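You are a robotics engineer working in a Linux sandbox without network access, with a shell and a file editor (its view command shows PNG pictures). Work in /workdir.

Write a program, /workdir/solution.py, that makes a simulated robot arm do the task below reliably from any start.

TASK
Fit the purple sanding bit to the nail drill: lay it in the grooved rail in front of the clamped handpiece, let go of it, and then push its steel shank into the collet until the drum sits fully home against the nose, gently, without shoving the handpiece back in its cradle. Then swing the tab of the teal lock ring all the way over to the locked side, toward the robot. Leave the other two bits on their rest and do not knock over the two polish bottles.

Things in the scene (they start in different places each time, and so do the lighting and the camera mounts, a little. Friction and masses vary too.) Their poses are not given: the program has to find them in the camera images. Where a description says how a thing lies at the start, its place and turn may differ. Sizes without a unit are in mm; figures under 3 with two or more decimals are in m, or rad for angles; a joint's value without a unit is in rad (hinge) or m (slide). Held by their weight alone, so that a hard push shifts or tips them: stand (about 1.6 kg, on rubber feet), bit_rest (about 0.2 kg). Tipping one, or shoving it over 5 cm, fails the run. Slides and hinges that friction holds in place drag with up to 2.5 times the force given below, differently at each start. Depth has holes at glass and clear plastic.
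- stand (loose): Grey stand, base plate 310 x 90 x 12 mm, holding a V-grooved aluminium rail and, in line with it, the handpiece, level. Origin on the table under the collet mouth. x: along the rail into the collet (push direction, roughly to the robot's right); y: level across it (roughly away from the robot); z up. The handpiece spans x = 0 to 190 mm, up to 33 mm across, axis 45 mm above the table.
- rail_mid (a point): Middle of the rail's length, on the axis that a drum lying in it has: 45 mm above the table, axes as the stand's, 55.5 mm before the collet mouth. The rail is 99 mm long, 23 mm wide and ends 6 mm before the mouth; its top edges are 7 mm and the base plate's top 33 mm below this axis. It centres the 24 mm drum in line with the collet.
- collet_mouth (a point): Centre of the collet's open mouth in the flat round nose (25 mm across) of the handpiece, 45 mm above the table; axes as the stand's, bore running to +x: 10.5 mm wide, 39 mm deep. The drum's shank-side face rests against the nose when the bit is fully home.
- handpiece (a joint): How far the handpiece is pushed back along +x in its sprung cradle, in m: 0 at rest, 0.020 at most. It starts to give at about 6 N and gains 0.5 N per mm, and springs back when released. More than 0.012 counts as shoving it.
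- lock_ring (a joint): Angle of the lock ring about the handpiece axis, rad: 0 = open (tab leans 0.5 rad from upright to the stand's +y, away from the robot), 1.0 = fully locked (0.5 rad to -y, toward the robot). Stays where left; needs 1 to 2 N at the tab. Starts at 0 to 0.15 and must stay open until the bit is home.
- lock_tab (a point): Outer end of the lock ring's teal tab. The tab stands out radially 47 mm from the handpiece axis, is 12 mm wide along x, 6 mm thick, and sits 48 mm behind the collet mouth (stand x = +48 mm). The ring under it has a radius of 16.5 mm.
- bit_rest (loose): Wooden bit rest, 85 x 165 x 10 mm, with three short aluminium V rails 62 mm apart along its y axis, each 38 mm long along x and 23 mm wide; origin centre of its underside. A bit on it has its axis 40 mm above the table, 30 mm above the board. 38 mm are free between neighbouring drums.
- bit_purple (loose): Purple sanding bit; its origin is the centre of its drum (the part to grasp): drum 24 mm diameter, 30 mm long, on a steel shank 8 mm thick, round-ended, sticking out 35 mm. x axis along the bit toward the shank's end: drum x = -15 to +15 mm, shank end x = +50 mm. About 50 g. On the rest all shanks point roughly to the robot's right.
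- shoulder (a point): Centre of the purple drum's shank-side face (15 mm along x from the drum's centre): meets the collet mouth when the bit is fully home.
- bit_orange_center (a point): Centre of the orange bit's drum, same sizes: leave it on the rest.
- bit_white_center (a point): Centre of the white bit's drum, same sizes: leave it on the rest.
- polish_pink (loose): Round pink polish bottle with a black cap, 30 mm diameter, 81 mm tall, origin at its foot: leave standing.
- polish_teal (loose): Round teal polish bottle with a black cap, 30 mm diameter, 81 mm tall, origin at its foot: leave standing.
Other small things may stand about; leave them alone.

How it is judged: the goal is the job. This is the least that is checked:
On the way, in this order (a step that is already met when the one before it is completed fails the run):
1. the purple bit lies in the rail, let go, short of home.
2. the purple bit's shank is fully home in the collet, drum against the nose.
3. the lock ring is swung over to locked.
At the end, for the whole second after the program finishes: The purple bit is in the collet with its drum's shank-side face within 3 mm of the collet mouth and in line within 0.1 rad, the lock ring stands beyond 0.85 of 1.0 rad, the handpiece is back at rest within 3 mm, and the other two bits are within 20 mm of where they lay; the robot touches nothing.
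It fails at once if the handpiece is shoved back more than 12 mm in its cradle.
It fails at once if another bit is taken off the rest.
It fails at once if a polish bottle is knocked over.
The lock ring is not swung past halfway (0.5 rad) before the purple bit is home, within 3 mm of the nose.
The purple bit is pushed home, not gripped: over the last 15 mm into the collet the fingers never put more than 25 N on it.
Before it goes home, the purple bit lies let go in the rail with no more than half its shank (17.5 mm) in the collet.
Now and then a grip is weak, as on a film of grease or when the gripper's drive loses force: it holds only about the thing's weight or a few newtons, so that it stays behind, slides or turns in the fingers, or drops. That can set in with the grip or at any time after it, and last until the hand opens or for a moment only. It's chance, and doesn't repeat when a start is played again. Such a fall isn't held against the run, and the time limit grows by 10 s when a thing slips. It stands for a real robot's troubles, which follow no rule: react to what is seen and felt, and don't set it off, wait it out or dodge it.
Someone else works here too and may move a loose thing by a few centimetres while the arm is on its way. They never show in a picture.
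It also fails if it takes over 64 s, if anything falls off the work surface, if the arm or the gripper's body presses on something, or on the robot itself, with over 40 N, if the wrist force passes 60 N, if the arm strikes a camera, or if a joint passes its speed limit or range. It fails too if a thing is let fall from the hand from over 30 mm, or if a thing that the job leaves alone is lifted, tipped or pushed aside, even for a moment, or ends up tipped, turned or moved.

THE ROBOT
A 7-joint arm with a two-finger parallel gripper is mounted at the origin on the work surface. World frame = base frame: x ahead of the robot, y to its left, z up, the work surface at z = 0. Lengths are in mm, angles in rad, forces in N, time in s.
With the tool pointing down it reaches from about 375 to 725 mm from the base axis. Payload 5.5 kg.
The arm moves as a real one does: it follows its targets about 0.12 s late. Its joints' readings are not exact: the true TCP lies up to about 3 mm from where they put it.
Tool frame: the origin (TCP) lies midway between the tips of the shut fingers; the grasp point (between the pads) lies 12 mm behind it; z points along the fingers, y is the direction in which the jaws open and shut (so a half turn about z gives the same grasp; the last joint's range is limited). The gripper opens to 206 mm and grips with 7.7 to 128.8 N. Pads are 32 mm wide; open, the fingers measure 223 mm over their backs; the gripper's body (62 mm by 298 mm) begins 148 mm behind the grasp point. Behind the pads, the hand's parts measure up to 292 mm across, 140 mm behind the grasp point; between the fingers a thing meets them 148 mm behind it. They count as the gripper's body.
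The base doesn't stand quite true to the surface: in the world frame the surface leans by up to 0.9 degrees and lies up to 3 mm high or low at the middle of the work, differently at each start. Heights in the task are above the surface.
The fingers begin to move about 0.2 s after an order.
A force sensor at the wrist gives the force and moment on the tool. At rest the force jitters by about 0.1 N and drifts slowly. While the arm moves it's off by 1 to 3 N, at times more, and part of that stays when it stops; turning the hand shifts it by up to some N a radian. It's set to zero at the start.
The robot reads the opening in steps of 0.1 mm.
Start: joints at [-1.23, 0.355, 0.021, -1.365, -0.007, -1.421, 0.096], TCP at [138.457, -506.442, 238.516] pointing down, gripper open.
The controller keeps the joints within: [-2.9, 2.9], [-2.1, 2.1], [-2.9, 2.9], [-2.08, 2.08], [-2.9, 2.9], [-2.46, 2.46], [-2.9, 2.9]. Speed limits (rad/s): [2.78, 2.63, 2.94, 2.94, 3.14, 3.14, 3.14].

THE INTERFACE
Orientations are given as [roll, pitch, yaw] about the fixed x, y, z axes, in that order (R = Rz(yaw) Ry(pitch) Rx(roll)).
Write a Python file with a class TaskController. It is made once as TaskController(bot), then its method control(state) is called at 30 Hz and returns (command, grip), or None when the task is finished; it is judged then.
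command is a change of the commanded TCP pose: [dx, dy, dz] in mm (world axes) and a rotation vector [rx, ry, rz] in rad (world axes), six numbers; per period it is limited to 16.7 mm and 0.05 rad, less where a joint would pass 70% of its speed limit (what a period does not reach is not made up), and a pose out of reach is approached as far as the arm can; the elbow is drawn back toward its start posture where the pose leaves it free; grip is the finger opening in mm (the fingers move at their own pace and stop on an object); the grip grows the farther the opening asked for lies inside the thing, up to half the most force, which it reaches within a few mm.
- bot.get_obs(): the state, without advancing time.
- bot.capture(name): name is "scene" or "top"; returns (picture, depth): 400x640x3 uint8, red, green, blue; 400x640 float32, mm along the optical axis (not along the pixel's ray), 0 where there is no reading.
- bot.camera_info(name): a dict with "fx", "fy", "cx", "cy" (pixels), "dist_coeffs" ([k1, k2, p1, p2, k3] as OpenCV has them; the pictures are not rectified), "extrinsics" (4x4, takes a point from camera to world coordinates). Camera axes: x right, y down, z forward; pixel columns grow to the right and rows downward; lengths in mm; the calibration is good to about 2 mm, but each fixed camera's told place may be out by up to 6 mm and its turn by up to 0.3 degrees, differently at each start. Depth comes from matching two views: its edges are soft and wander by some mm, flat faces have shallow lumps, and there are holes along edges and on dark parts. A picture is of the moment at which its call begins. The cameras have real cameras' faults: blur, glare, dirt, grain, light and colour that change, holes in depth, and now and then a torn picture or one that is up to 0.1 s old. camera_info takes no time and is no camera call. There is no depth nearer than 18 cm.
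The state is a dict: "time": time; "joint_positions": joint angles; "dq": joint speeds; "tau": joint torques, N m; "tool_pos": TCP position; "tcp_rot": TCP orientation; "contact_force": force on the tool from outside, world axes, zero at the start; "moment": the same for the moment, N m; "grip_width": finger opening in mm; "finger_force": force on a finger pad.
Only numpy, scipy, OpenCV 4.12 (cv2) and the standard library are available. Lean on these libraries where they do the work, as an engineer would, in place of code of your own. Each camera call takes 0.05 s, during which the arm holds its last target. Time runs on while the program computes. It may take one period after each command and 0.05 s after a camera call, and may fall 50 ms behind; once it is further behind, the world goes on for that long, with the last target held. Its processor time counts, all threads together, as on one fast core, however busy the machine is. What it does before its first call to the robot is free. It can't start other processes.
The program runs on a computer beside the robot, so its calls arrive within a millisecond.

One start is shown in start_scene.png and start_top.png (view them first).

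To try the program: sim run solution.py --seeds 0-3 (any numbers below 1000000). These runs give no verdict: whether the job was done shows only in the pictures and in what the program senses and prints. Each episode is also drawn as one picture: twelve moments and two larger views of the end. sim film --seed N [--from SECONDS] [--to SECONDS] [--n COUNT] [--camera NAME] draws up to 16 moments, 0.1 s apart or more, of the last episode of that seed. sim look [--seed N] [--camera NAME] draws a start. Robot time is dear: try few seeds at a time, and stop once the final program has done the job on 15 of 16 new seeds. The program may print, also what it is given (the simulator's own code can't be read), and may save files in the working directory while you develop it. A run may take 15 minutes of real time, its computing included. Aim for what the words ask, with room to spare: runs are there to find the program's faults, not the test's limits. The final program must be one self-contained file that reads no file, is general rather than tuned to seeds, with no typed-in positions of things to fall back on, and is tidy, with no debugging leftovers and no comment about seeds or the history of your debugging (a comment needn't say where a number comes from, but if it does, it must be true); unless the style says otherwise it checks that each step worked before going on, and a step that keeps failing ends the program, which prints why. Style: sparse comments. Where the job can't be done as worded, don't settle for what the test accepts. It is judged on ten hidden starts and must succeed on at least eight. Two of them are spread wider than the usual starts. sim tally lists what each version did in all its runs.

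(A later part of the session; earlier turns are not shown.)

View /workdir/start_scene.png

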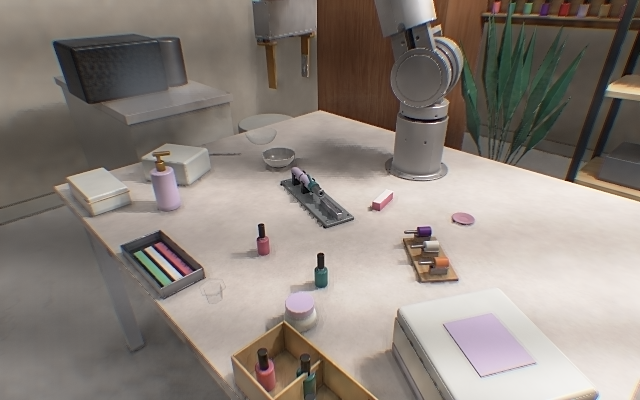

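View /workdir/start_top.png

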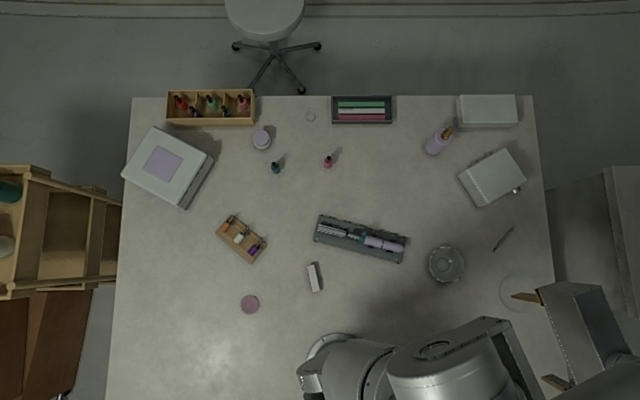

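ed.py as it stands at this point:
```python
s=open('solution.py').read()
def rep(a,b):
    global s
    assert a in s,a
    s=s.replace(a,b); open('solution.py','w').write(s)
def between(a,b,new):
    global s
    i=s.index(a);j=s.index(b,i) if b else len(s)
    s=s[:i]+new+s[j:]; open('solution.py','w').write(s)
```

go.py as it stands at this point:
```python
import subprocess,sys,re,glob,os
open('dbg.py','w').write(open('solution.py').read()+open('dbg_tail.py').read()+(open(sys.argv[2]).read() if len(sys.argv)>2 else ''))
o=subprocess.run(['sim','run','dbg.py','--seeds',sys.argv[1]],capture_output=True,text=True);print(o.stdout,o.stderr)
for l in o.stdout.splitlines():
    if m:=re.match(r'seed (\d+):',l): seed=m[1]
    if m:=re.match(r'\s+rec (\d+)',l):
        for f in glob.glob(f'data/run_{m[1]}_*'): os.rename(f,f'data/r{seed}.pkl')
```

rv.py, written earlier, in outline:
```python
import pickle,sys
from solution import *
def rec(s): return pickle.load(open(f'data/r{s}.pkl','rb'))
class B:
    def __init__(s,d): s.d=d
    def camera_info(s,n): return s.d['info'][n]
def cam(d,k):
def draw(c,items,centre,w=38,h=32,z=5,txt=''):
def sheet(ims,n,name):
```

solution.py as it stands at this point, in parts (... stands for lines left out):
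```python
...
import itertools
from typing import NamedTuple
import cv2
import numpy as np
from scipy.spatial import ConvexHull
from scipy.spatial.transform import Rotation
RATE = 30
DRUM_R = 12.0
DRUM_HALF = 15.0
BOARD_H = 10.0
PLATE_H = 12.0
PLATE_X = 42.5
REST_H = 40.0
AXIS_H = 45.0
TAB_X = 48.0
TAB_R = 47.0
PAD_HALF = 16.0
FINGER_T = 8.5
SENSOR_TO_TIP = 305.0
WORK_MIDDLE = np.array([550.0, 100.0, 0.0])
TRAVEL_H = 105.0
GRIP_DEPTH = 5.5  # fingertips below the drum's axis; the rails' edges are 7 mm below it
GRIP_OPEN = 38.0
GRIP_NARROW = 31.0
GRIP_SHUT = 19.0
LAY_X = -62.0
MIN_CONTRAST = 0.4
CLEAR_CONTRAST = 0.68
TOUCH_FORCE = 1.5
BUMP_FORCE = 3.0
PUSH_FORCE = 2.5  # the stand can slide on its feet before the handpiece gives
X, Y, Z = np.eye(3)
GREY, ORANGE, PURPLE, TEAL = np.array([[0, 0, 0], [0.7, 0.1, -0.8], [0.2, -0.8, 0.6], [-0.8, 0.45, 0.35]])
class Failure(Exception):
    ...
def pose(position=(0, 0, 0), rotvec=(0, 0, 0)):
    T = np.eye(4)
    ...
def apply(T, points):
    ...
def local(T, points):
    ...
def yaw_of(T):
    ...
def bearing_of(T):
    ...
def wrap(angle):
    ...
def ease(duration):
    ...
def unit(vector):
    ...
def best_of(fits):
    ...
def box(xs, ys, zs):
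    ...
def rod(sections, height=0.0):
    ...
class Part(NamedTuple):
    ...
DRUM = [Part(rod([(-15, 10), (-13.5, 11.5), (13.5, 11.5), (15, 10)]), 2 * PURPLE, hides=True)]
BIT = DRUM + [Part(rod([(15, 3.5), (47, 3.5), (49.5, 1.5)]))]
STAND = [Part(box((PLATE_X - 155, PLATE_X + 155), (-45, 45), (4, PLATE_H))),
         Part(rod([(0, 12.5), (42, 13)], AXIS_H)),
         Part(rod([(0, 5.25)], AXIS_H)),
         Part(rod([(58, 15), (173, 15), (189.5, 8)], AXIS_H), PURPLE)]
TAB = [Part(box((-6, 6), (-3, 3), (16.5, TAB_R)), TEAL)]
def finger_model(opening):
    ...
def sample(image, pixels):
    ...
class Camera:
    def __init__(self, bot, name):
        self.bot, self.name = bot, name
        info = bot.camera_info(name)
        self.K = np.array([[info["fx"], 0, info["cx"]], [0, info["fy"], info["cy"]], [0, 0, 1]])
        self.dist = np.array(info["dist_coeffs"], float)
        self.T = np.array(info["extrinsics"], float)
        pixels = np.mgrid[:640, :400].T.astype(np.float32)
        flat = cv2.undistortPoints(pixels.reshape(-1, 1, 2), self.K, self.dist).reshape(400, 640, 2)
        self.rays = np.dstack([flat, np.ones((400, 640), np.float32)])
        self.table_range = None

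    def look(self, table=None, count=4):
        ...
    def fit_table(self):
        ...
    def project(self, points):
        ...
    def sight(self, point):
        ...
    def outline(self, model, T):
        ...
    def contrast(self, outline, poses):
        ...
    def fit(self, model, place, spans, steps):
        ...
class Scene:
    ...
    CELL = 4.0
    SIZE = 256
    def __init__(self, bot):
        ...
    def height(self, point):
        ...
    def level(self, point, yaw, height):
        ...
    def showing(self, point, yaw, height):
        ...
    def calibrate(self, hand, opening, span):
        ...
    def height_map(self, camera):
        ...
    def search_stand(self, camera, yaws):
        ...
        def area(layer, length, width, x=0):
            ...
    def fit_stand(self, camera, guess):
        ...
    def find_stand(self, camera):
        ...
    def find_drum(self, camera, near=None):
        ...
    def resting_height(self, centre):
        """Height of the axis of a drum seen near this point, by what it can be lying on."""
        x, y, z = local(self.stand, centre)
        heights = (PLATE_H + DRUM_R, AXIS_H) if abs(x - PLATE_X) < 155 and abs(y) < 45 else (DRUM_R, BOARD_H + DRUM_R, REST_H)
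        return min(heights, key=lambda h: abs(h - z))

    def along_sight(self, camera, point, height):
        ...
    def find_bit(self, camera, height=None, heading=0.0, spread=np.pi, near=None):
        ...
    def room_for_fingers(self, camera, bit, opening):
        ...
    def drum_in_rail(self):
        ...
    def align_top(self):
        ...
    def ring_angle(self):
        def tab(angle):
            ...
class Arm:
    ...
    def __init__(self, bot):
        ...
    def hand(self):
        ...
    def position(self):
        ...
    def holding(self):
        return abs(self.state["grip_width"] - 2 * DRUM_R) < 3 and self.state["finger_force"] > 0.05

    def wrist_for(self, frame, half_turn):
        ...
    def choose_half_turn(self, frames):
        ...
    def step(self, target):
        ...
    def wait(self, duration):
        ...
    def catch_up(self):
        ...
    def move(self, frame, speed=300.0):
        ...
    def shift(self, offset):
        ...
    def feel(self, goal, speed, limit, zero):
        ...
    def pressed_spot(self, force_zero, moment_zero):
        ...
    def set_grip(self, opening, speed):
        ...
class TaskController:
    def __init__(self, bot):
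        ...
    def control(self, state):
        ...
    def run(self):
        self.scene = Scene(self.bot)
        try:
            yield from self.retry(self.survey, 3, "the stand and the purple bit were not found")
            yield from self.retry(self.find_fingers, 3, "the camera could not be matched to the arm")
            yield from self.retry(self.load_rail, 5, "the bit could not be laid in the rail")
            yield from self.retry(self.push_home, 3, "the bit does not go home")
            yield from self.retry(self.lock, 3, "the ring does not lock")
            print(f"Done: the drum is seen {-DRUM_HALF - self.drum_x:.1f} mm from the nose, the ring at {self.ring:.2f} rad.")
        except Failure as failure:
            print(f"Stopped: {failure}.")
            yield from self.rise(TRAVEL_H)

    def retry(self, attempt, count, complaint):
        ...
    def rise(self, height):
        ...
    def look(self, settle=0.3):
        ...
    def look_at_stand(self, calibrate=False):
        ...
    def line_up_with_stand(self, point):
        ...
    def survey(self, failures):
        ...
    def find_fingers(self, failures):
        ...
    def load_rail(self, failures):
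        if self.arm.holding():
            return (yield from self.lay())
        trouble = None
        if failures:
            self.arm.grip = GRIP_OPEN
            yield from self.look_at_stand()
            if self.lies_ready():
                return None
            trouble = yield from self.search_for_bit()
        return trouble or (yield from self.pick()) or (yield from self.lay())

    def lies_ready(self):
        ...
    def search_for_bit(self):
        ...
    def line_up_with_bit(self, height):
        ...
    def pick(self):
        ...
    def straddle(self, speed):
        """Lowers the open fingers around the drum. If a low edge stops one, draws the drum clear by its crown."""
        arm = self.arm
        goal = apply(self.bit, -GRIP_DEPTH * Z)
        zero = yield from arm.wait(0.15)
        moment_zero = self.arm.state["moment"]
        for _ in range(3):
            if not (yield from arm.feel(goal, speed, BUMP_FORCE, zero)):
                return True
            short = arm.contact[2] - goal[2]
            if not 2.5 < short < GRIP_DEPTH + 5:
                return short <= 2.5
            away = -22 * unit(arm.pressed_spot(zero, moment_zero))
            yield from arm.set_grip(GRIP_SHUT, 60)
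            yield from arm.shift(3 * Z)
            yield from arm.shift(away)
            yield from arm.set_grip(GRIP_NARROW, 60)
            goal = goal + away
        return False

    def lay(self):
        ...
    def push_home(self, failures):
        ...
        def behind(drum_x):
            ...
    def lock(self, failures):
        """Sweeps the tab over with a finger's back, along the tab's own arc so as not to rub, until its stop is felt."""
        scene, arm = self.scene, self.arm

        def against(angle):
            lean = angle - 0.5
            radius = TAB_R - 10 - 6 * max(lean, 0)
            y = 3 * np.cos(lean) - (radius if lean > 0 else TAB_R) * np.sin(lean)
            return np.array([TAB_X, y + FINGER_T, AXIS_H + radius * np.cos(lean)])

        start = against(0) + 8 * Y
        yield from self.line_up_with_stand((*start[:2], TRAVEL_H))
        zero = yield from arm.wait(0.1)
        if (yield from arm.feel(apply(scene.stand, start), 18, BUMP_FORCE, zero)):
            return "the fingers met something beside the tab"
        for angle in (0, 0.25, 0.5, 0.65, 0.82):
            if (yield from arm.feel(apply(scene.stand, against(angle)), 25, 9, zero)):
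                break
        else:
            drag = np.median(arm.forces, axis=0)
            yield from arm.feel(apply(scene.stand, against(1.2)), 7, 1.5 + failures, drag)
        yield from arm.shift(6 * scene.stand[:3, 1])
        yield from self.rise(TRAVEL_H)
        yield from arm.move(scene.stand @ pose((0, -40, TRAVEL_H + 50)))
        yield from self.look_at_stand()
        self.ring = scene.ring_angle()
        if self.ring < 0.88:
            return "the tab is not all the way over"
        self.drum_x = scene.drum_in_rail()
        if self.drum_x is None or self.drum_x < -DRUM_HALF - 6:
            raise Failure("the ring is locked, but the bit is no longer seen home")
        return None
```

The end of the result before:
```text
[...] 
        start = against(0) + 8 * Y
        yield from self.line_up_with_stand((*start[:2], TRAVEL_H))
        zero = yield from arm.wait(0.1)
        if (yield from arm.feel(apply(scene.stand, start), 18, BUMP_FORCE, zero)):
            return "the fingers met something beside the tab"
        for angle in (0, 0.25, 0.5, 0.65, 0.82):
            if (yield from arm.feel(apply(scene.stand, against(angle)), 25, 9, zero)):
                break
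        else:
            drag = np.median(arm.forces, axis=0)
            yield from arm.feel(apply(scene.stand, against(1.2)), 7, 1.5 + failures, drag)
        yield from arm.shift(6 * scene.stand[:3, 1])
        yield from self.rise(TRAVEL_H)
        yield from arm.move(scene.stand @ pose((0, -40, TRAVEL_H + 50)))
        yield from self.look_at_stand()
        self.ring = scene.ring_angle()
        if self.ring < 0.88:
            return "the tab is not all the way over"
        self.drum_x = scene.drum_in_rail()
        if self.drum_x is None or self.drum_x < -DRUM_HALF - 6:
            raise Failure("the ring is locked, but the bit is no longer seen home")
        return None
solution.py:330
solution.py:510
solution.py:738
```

```bash
cd /workdir; python3 - <<'E'
from ed import *
rep('abs(self.state["grip_width"] - 2 * DRUM_R) < 3 and','abs(self.state["grip_width"] - 2 * DRUM_R) < 5 and')
rep('''        heights = (PLATE_H + DRUM_R, AXIS_H) if abs(x - PLATE_X) < 155 and abs(y) < 45 else''','''        on_stand = abs(x - PLATE_X) < 155 and abs(y) < 45
        heights = (PLATE_H + DRUM_R, AXIS_H) if on_stand else''')
rep('''print(f"Done: the drum is seen {-DRUM_HALF - self.drum_x:.1f} mm from the nose, the ring at {self.ring:.2f} rad.")''','''gap = -DRUM_HALF - self.drum_x
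            print(f"Done: the drum is seen {gap:.1f} mm from the nose, the ring at {self.ring:.2f} rad.")''')
rep("along the tab's own arc so as not to rub, until its stop is felt","along the tab's own arc, until its stop is felt")
rep('''            if self.lies_ready():
''','''            if self.lies_ready():
                yield from self.arm.move(self.scene.stand @ pose((LAY_X, 0, TRAVEL_H)))
''')
rep('moment_zero = self.arm.state["moment"]','moment_zero = np.array(arm.state["moment"])')
rep("        self.table_range = None\n","        self.table_range = self.picture = self.depth = self.nearest = self.cloud = None\n")
E
rm -f verbose; sim run solution.py --seeds 100-107
cat > ends.py <<'E'
import cv2,glob,sys,os,numpy as np
ims=[]
for s in range(int(sys.argv[1]),int(sys.argv[2])+1):
    im=cv2.imread(max(glob.glob(f'pics/film_*_{s}.png'),key=os.path.getmtime))[675+150:675+350,600+170:600+490]
    im=cv2.resize(im,None,fx=3,fy=3,interpolation=cv2.INTER_CUBIC);cv2.putText(im,str(s),(5,30),0,1,(255,0,0),2);ims.append(im)
cv2.imwrite('pics/ends.png',np.vstack([np.hstack(ims[i:i+2]) for i in range(0,len(ims),2)]))
E
python3 ends.py 100 107
```

View /workdir/pics/ends.png

```text
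seed 100: ran (38.6 s, 1.07 s of it while the program computed)
  peaks (forces smoothed over 0.04 s; joint_speed as a share of its limit): {'wrist_N': 23.82, 'joint_speed': 0.36}
  printed:
    Done: the drum is seen 0.5 mm from the nose, the ring at 1.00 rad.
seed 101: ran (37.54 s, 1.18 s of it while the program computed)
  peaks (forces smoothed over 0.04 s; joint_speed as a share of its limit): {'wrist_N': 8.93, 'joint_speed': 0.4}
  printed:
    Done: the drum is seen 0.3 mm from the nose, the ring at 1.00 rad.
seed 102: ran (36.76 s, 1.06 s of it while the program computed)
  peaks (forces smoothed over 0.04 s; joint_speed as a share of its limit): {'wrist_N': 14.78, 'joint_speed': 0.29}; upsets: ['stand was moved 26 mm at 3.0 s']
  printed:
    Done: the drum is seen 0.9 mm from the nose, the ring at 1.00 rad.
seed 103: ran (38.18 s, 1.11 s of it while the program computed)
  peaks (forces smoothed over 0.04 s; joint_speed as a share of its limit): {'wrist_N': 9.78, 'joint_speed': 0.39}; upsets: ['stand was moved 18 mm at 3.7 s']
  printed:
    Done: the drum is seen 1.6 mm from the nose, the ring at 1.05 rad.
seed 104: ran (36.23 s, 0.96 s of it while the program computed)
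  peaks (forces smoothed over 0.04 s; joint_speed as a share of its limit): {'wrist_N': 12.53, 'joint_speed': 0.33}
  printed:
    Done: the drum is seen 0.0 mm from the nose, the ring at 1.00 rad.
seed 105: ran (37.01 s, 1.31 s of it while the program computed)
  peaks (forces smoothed over 0.04 s; joint_speed as a share of its limit): {'wrist_N': 14.6, 'joint_speed': 0.25}; upsets: ['stand was moved 29 mm at 3.4 s']
  printed:
    Done: the drum is seen -0.0 mm from the nose, the ring at 1.05 rad.
seed 106: ran (38.23 s, 1.07 s of it while the program computed)
  peaks (forces smoothed over 0.04 s; joint_speed as a share of its limit): {'wrist_N': 9.96, 'joint_speed': 0.31}
  printed:
    Done: the drum is seen -2.0 mm from the nose, the ring at 0.95 rad.
seed 107: ran (37.0 s, 1.03 s of it while the program computed)
  peaks (forces smoothed over 0.04 s; joint_speed as a share of its limit): {'wrist_N': 14.72, 'joint_speed': 0.33}
  printed:
    Done: the drum is seen 0.4 mm from the nose, the ring at 1.00 rad.
seed 100 drawn, picture: /workdir/pics/film_39_100.png
seed 101 drawn, picture: /workdir/pics/film_39_101.png
seed 102 drawn, picture: /workdir/pics/film_39_102.png
seed 103 drawn, picture: /workdir/pics/film_39_103.png
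seed 104 drawn, picture: /workdir/pics/film_39_104.png
seed 105 drawn, picture: /workdir/pics/film_39_105.png
seed 106 drawn, picture: /workdir/pics/film_39_106.png
seed 107 drawn, picture: /workdir/pics/film_39_107.png
8 run
```

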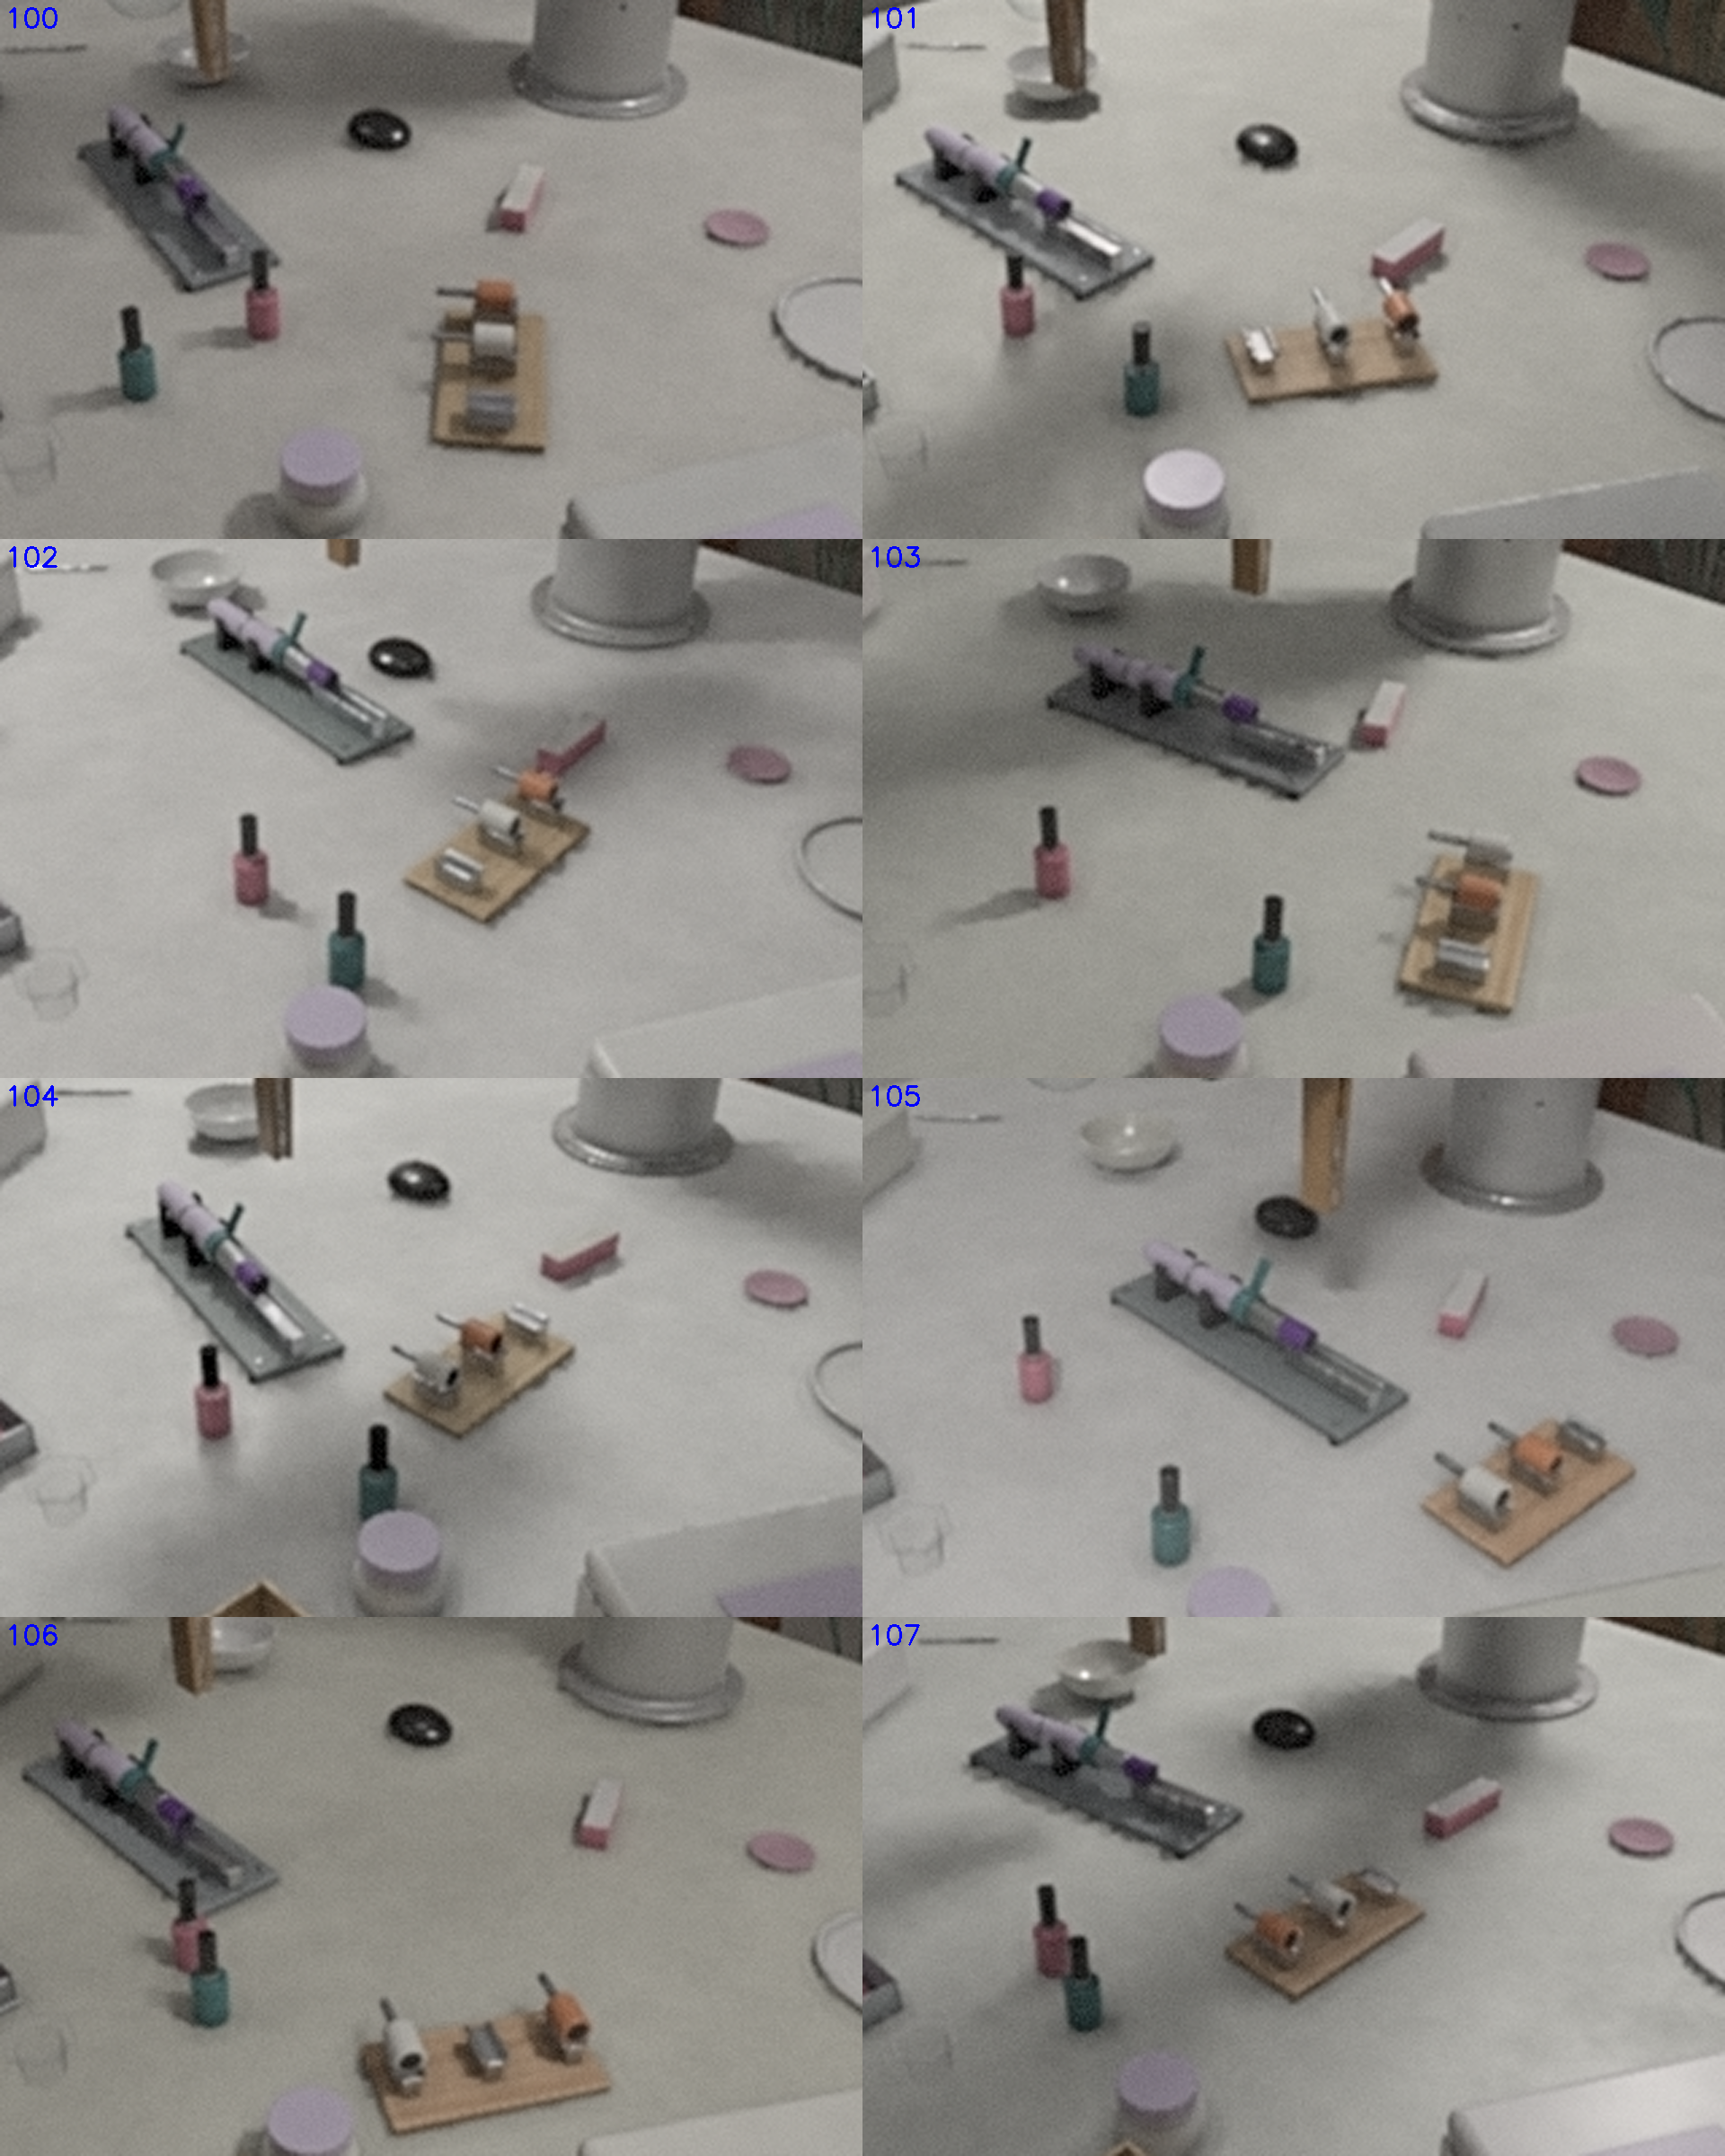

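```bash
cd /workdir; sim run solution.py --seeds 108-115 | grep -v drawn; python3 ends.py 108 115; python3 go.py 100; cat > pk.py <<'E'
from rv import *
for s in sys.argv[1:]:
    d=rec(s);L=[l[0] for l in d['log']];F=np.array([l['contact_force'] for l in L]);n=np.linalg.norm(F,axis=1);o=[]
    for i in range(len(L)):
        if n[i]>5 and n[i]==n[max(0,i-30):i+30].max(): o.append('%.1fs %.0fN(pad %.0f)'%(L[i]['time'],n[i],L[i]['finger_force']))
    print(s,o)
E
python3 pk.py 100 10 4 5 6 7 8 9 11 13 15
```

View /workdir/pics/ends.png

```text
seed 108: ran (36.59 s, 1.16 s of it while the program computed)
  peaks (forces smoothed over 0.04 s; joint_speed as a share of its limit): {'wrist_N': 13.85, 'joint_speed': 0.29}; upsets: ['stand was moved 27 mm at 2.8 s']
  printed:
    Done: the drum is seen -0.1 mm from the nose, the ring at 0.95 rad.
seed 109: ran (36.55 s, 1.08 s of it while the program computed)
  peaks (forces smoothed over 0.04 s; joint_speed as a share of its limit): {'wrist_N': 11.17, 'joint_speed': 0.31}
  printed:
    Done: the drum is seen -3.2 mm from the nose, the ring at 1.05 rad.
seed 110: ran (37.61 s, 1.11 s of it while the program computed)
  peaks (forces smoothed over 0.04 s; joint_speed as a share of its limit): {'wrist_N': 8.6, 'joint_speed': 0.26}
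  printed:
    Done: the drum is seen -0.3 mm from the nose, the ring at 1.00 rad.
seed 111: ran (37.3 s, 1.17 s of it while the program computed)
  peaks (forces smoothed over 0.04 s; joint_speed as a share of its limit): {'wrist_N': 10.64, 'joint_speed': 0.29}
  printed:
    Done: the drum is seen 0.6 mm from the nose, the ring at 1.00 rad.
seed 112: ran (37.38 s, 0.95 s of it while the program computed)
  peaks (forces smoothed over 0.04 s; joint_speed as a share of its limit): {'wrist_N': 16.24, 'joint_speed': 0.29}
  printed:
    Done: the drum is seen -1.0 mm from the nose, the ring at 1.00 rad.
seed 113: ran (37.71 s, 1.18 s of it while the program computed)
  peaks (forces smoothed over 0.04 s; joint_speed as a share of its limit): {'wrist_N': 8.7, 'joint_speed': 0.26}
  printed:
    Done: the drum is seen 1.9 mm from the nose, the ring at 1.05 rad.
seed 114: ran (36.86 s, 1.02 s of it while the program computed)
  peaks (forces smoothed over 0.04 s; joint_speed as a share of its limit): {'wrist_N': 13.48, 'joint_speed': 0.34}
  printed:
    Done: the drum is seen -0.6 mm from the nose, the ring at 1.00 rad.
seed 115: ran (37.46 s, 0.99 s of it while the program computed)
  peaks (forces smoothed over 0.04 s; joint_speed as a share of its limit): {'wrist_N': 11.63, 'joint_speed': 0.34}
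  printed:
    Done: the drum is seen 0.8 mm from the nose, the ring at 1.00 rad.
8 run
seed 100: ran (38.74 s, 1.21 s of it while the program computed)
  peaks (forces smoothed over 0.04 s; joint_speed as a share of its limit): {'wrist_N': 26.8, 'joint_speed': 0.37}
  printed:
      [8.9] feel from 7.3 True short [-0.43 -0.03 11.57] in stand [-400.25  -64.6    51.56]
      [19.2] feel from 18.5 True short [-0.55 -0.02  7.02] in stand [-61.78  -0.59  40.52]
      [21.5] drum_in_rail -64.1
      [27.7] feel from 26.2 True short [ 1.7   6.63 -0.06] in stand [-44.84  -0.26  42.98]
      [29.1] drum_in_rail -14.7
      [35.3] feel from 34.0 True short [ 3.61 -1.25  3.04] in stand [48.19 -6.55 73.16]
      [37.4] ring_angle 1.0
      [37.4] drum_in_rail -15.9
    Done: the drum is seen 0.9 mm from the nose, the ring at 1.00 rad.
      rec 13027
seed 100 drawn, picture: /workdir/pics/film_48_100.png
1 run
 
100 ['8.9s 11N(pad 5)', '12.4s 6N(pad 64)', '19.5s 29N(pad 44)', '35.4s 8N(pad 3)']
10 ['7.3s 13N(pad 6)', '17.2s 11N(pad 5)', '26.1s 25N(pad 44)', '40.9s 8N(pad 3)']
4 ['7.9s 15N(pad 7)', '32.0s 8N(pad 3)']
5 ['8.2s 14N(pad 7)', '17.2s 14N(pad 64)', '30.1s 7N(pad 2)', '32.3s 9N(pad 3)']
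6 ['8.0s 12N(pad 6)', '11.0s 8N(pad 64)', '18.0s 11N(pad 64)', '26.1s 7N(pad 3)', '33.9s 7N(pad 2)']
7 ['8.0s 17N(pad 8)', '18.0s 15N(pad 15)', '33.4s 8N(pad 3)']
8 ['3.8s 7N(pad 0)', '5.7s 7N(pad 0)', '7.0s 7N(pad 0)', '8.2s 12N(pad 6)', '12.1s 8N(pad 64)', '14.8s 8N(pad 64)', '17.5s 10N(pad 64)', '19.2s 8N(pad 0)', '22.4s 7N(pad 0)', '23.8s 7N(pad 0)', '25.2s 10N(pad 2)', '27.1s 8N(pad 0)', '30.2s 11N(pad 2)', '32.7s 12N(pad 3)', '33.8s 7N(pad 0)']
9 ['8.7s 12N(pad 6)', '17.5s 10N(pad 64)', '25.2s 5N(pad 3)', '32.5s 7N(pad 3)']
11 ['9.0s 10N(pad 5)', '19.5s 13N(pad 7)', '31.9s 8N(pad 64)', '46.0s 6N(pad 2)', '48.2s 9N(pad 3)']
13 ['8.3s 11N(pad 5)', '21.8s 12N(pad 6)', '26.3s 6N(pad 64)', '34.2s 8N(pad 64)', '48.0s 7N(pad 1)', '50.0s 10N(pad 3)']
15 ['7.8s 17N(pad 8)', '9.2s 6N(pad 0)', '18.2s 8N(pad 64)', '20.5s 5N(pad 3)', '35.1s 9N(pad 3)']
```

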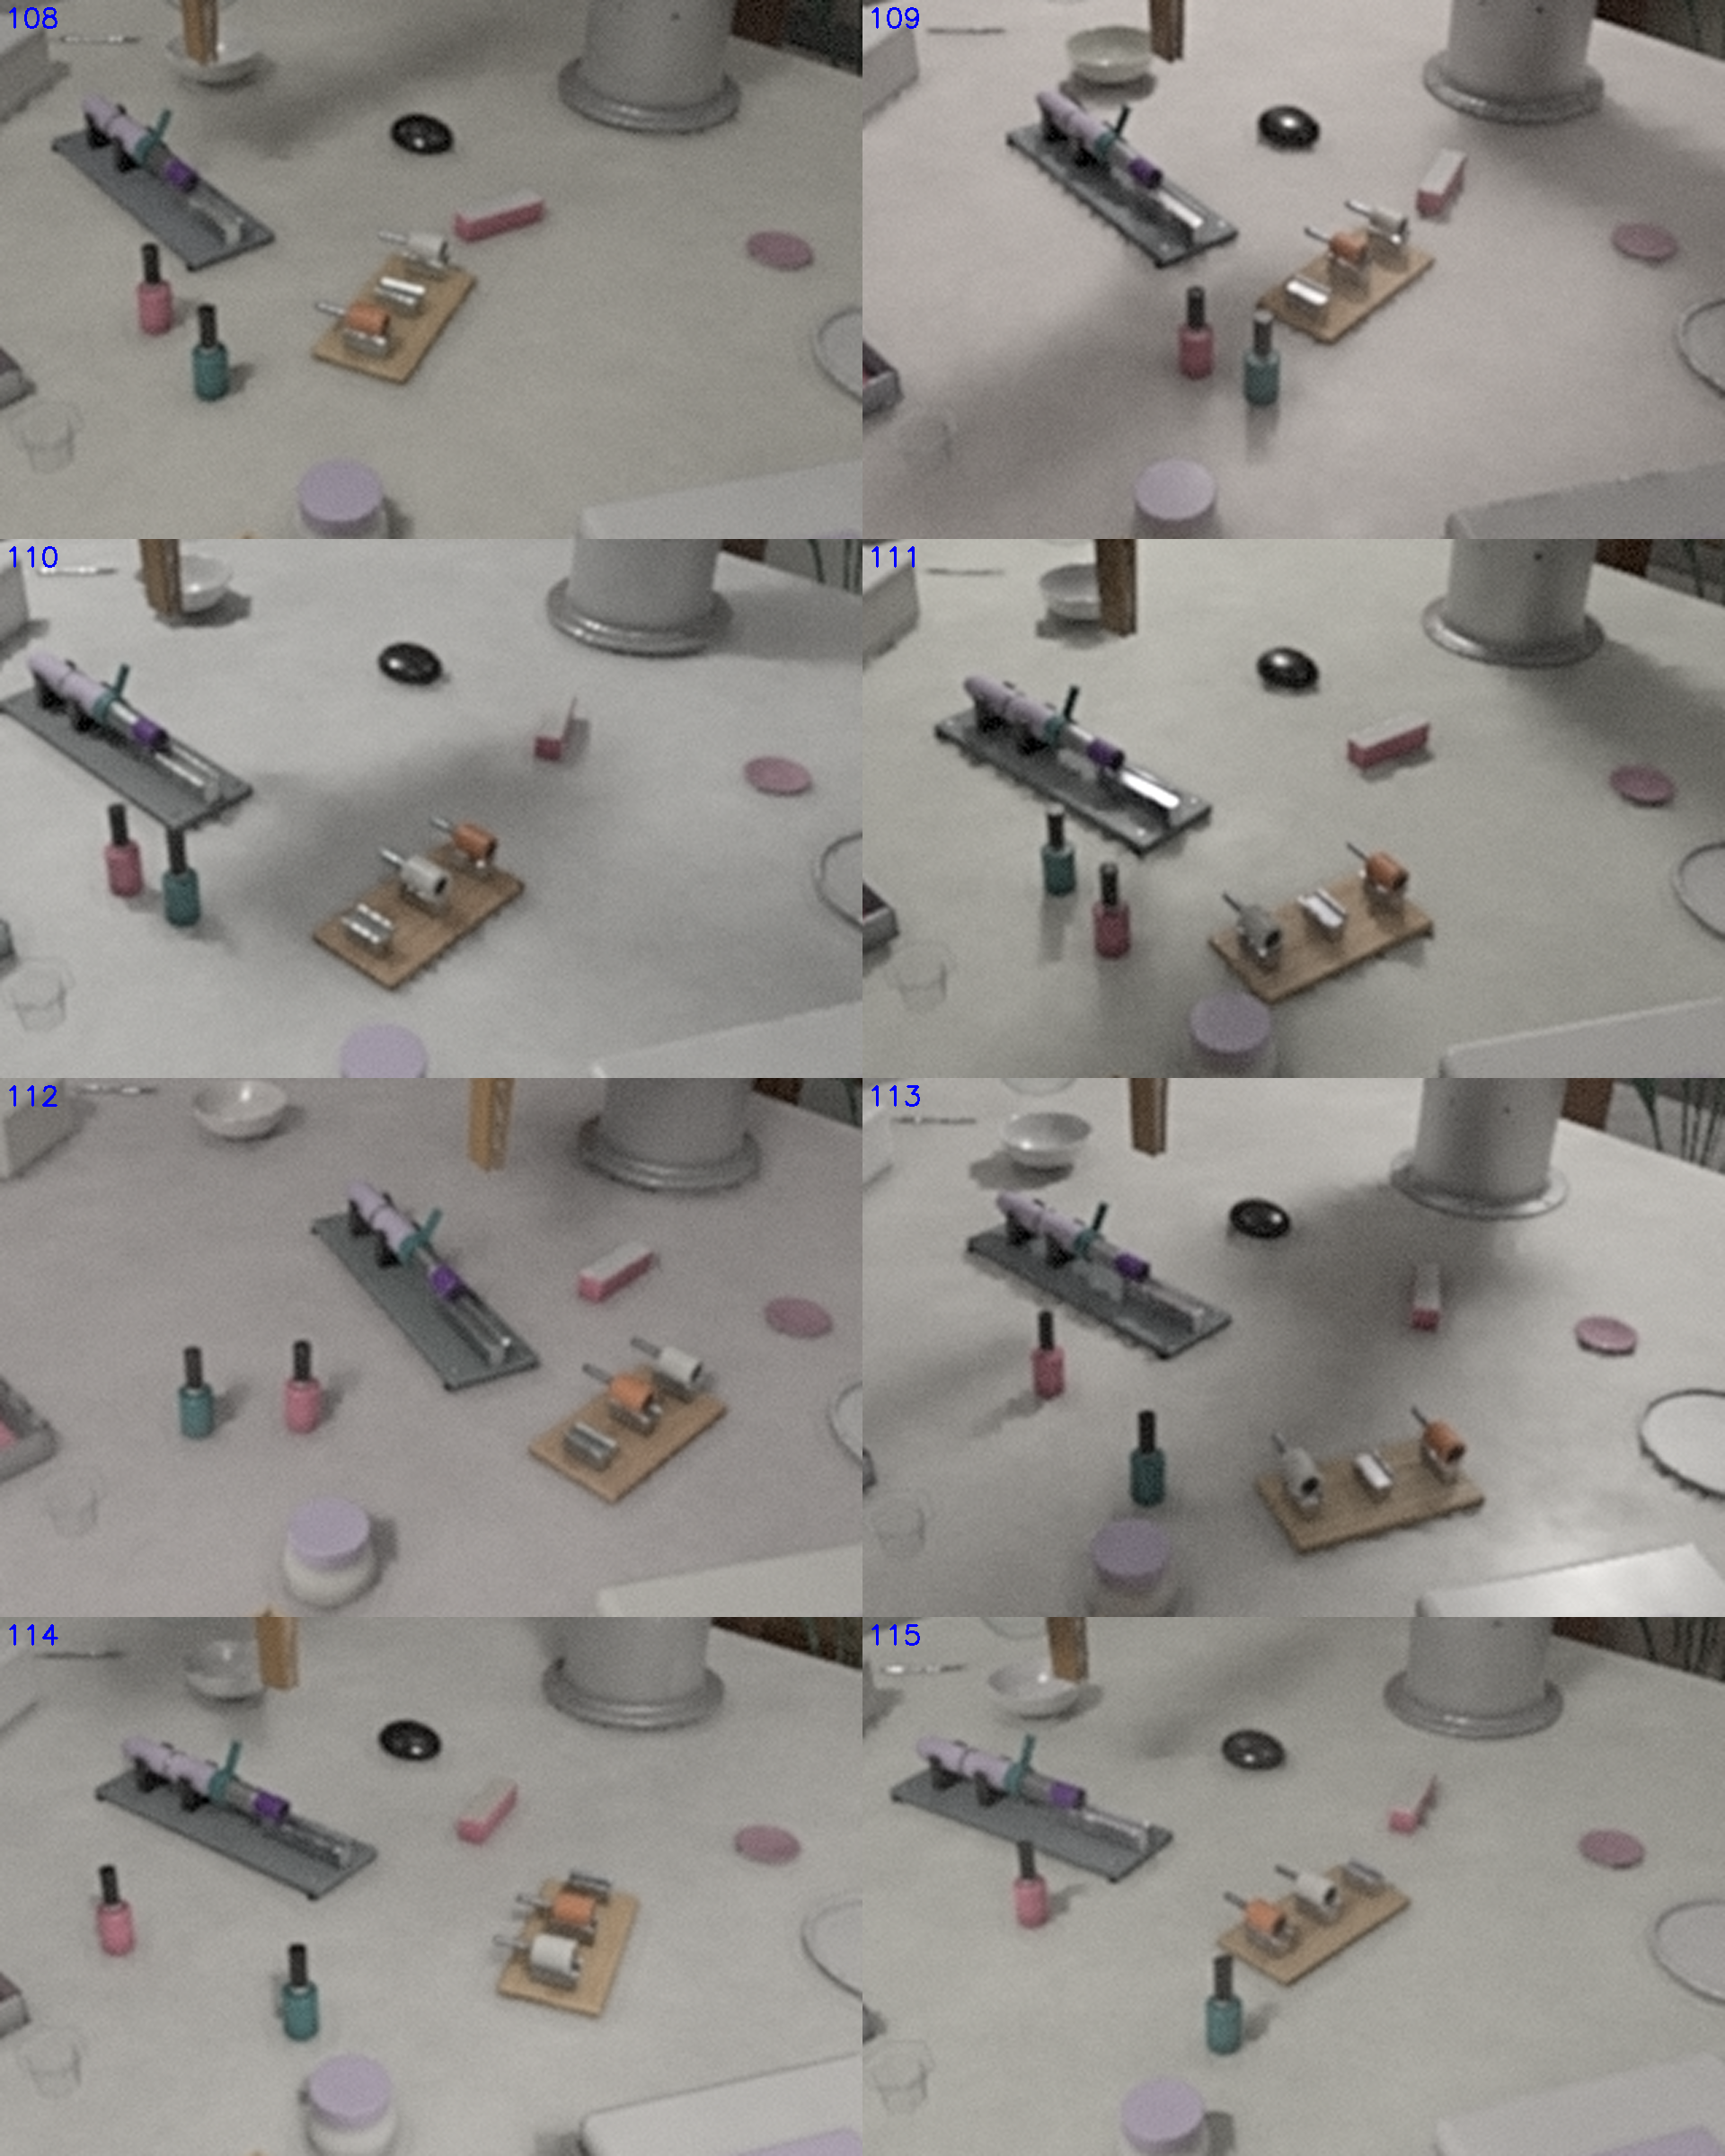

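```bash
cd /workdir; python3 rv.py 100 19.15 19.75 2; python3 rv.py 100 27.6 27.9 2; sim tally | tail -40; mkdir -p dev; for f in *.py delay; do [ $f != solution.py ] && mv $f dev/; done; rm -rf data __pycache__; grep -n "open(\|pickle\|seed" solution.py; python3 -B -c "import solution"; ls
```

```text
19.16 [-62.49   0.06  40.02] [-62.31  -0.38  40.75] [-0.46 -2.21  3.41] 19.0 23.2 64.4
19.23 [-62.49   0.06  41.98] [-62.23  -0.71  40.36] [-0.39 -4.9   8.08] 20.2 23.2 64.4
19.29 [-62.49   0.06  41.98] [-62.24  -0.67  40.27] [ 0.12 -7.49 11.6 ] 22.5 23.2 64.4
19.36 [-62.49   0.06  41.98] [-62.25  -0.59  40.19] [  0.39 -10.76  15.55] 24.8 23.2 64.4
19.43 [-62.49   0.06  41.98] [-62.26  -0.51  40.13] [  0.69 -13.82  19.86] 27.1 23.2 64.4
19.49 [-62.49   0.06  41.98] [-62.25  -0.5   40.01] [  0.09 -13.68  25.46] 29.4 23.4 44.4
19.56 [-62.49   0.06  41.98] [-62.3   -0.46  39.86] [ 0.18 -1.58  1.01] 31.7 24.3 0.2
19.62 [-62.49   0.06  41.98] [-62.28  -0.5   39.68] [-0.11 -1.29 -0.22] 34.0 26.2 0.1
19.69 [-62.49   0.06  41.98] [-62.29  -0.57  39.52] [-0.48 -1.05  0.26] 34.0 28.2 0.1
27.60 [-44.43  -0.21  43.  ] [-45.05  -0.53  42.98] [-0.36 -1.04  0.66] 0.0 0.4 0.1
27.67 [-45.83  -0.2   43.  ] [-44.77  -0.46  42.98] [-3.08 -0.72  0.58] 0.0 0.4 1.6
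27.73 [-47.08  -0.2   43.  ] [-44.81  -0.48  42.97] [-2.33 -1.09  0.59] 0.0 0.4 1.1
27.80 [-49.58  -0.19  43.  ] [-44.81  -0.47  42.98] [-2.56 -0.79  0.8 ] 0.0 0.4 1.2
27.87 [-50.83  -0.19  43.  ] [-44.99  -0.53  42.97] [ 0.87 -1.04  0.46] 0.0 0.4 0.0
versions 1-2: 10 runs
version 3, ex1.py: 1 runs, on seeds 3; peak wrist force 3 N, highest fall 0 mm, largest shift of a thing to be left alone 0 mm
version 4, ex1.py: 1 runs, on seeds 3; peak wrist force 3 N, highest fall 0 mm, largest shift of a thing to be left alone 0 mm
version 5, dbg.py: 1 runs, on seeds 3; peak wrist force 27 N, highest fall 0 mm, largest shift of a thing to be left alone 1 mm
version 6, dbg.py: 1 runs, on seeds 3; peak wrist force 11 N, highest fall 0 mm, largest shift of a thing to be left alone 1 mm
version 7, dbg.py: 3 runs, on seeds 0-2; peak wrist force 12 N, highest fall 0 mm, largest shift of a thing to be left alone 1 mm
version 8, dbg.py: 6 runs, on seeds 4-9; peak wrist force 14 N, highest fall 0 mm, largest shift of a thing to be left alone 1 mm
version 9, dbg.py: 4 runs, on seeds 10-13; peak wrist force 54 N, highest fall 71 mm, largest shift of a thing to be left alone 1 mm
version 10, dbg.py: 2 runs, on seeds 11,13; peak wrist force 11 N, highest fall 45 mm, largest shift of a thing to be left alone 1 mm
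version 11, dbg.py: 1 runs, on seeds 14; peak wrist force 31 N, highest fall 3 mm, largest shift of a thing to be left alone 0 mm
version 12, dbg.py: 1 runs, on seeds 15; peak wrist force 13 N, highest fall 0 mm, largest shift of a thing to be left alone 0 mm
version 13, solution.py as it stands: 16 runs, on seeds 100-115; peak wrist force 24 N, highest fall 0 mm, largest shift of a thing to be left alone 1 mm
version 14, dbg.py: 1 runs, on seeds 100; peak wrist force 27 N, highest fall 0 mm, largest shift of a thing to be left alone 0 mm
dev
pics
solution.py
start_scene.png
start_top.png
```

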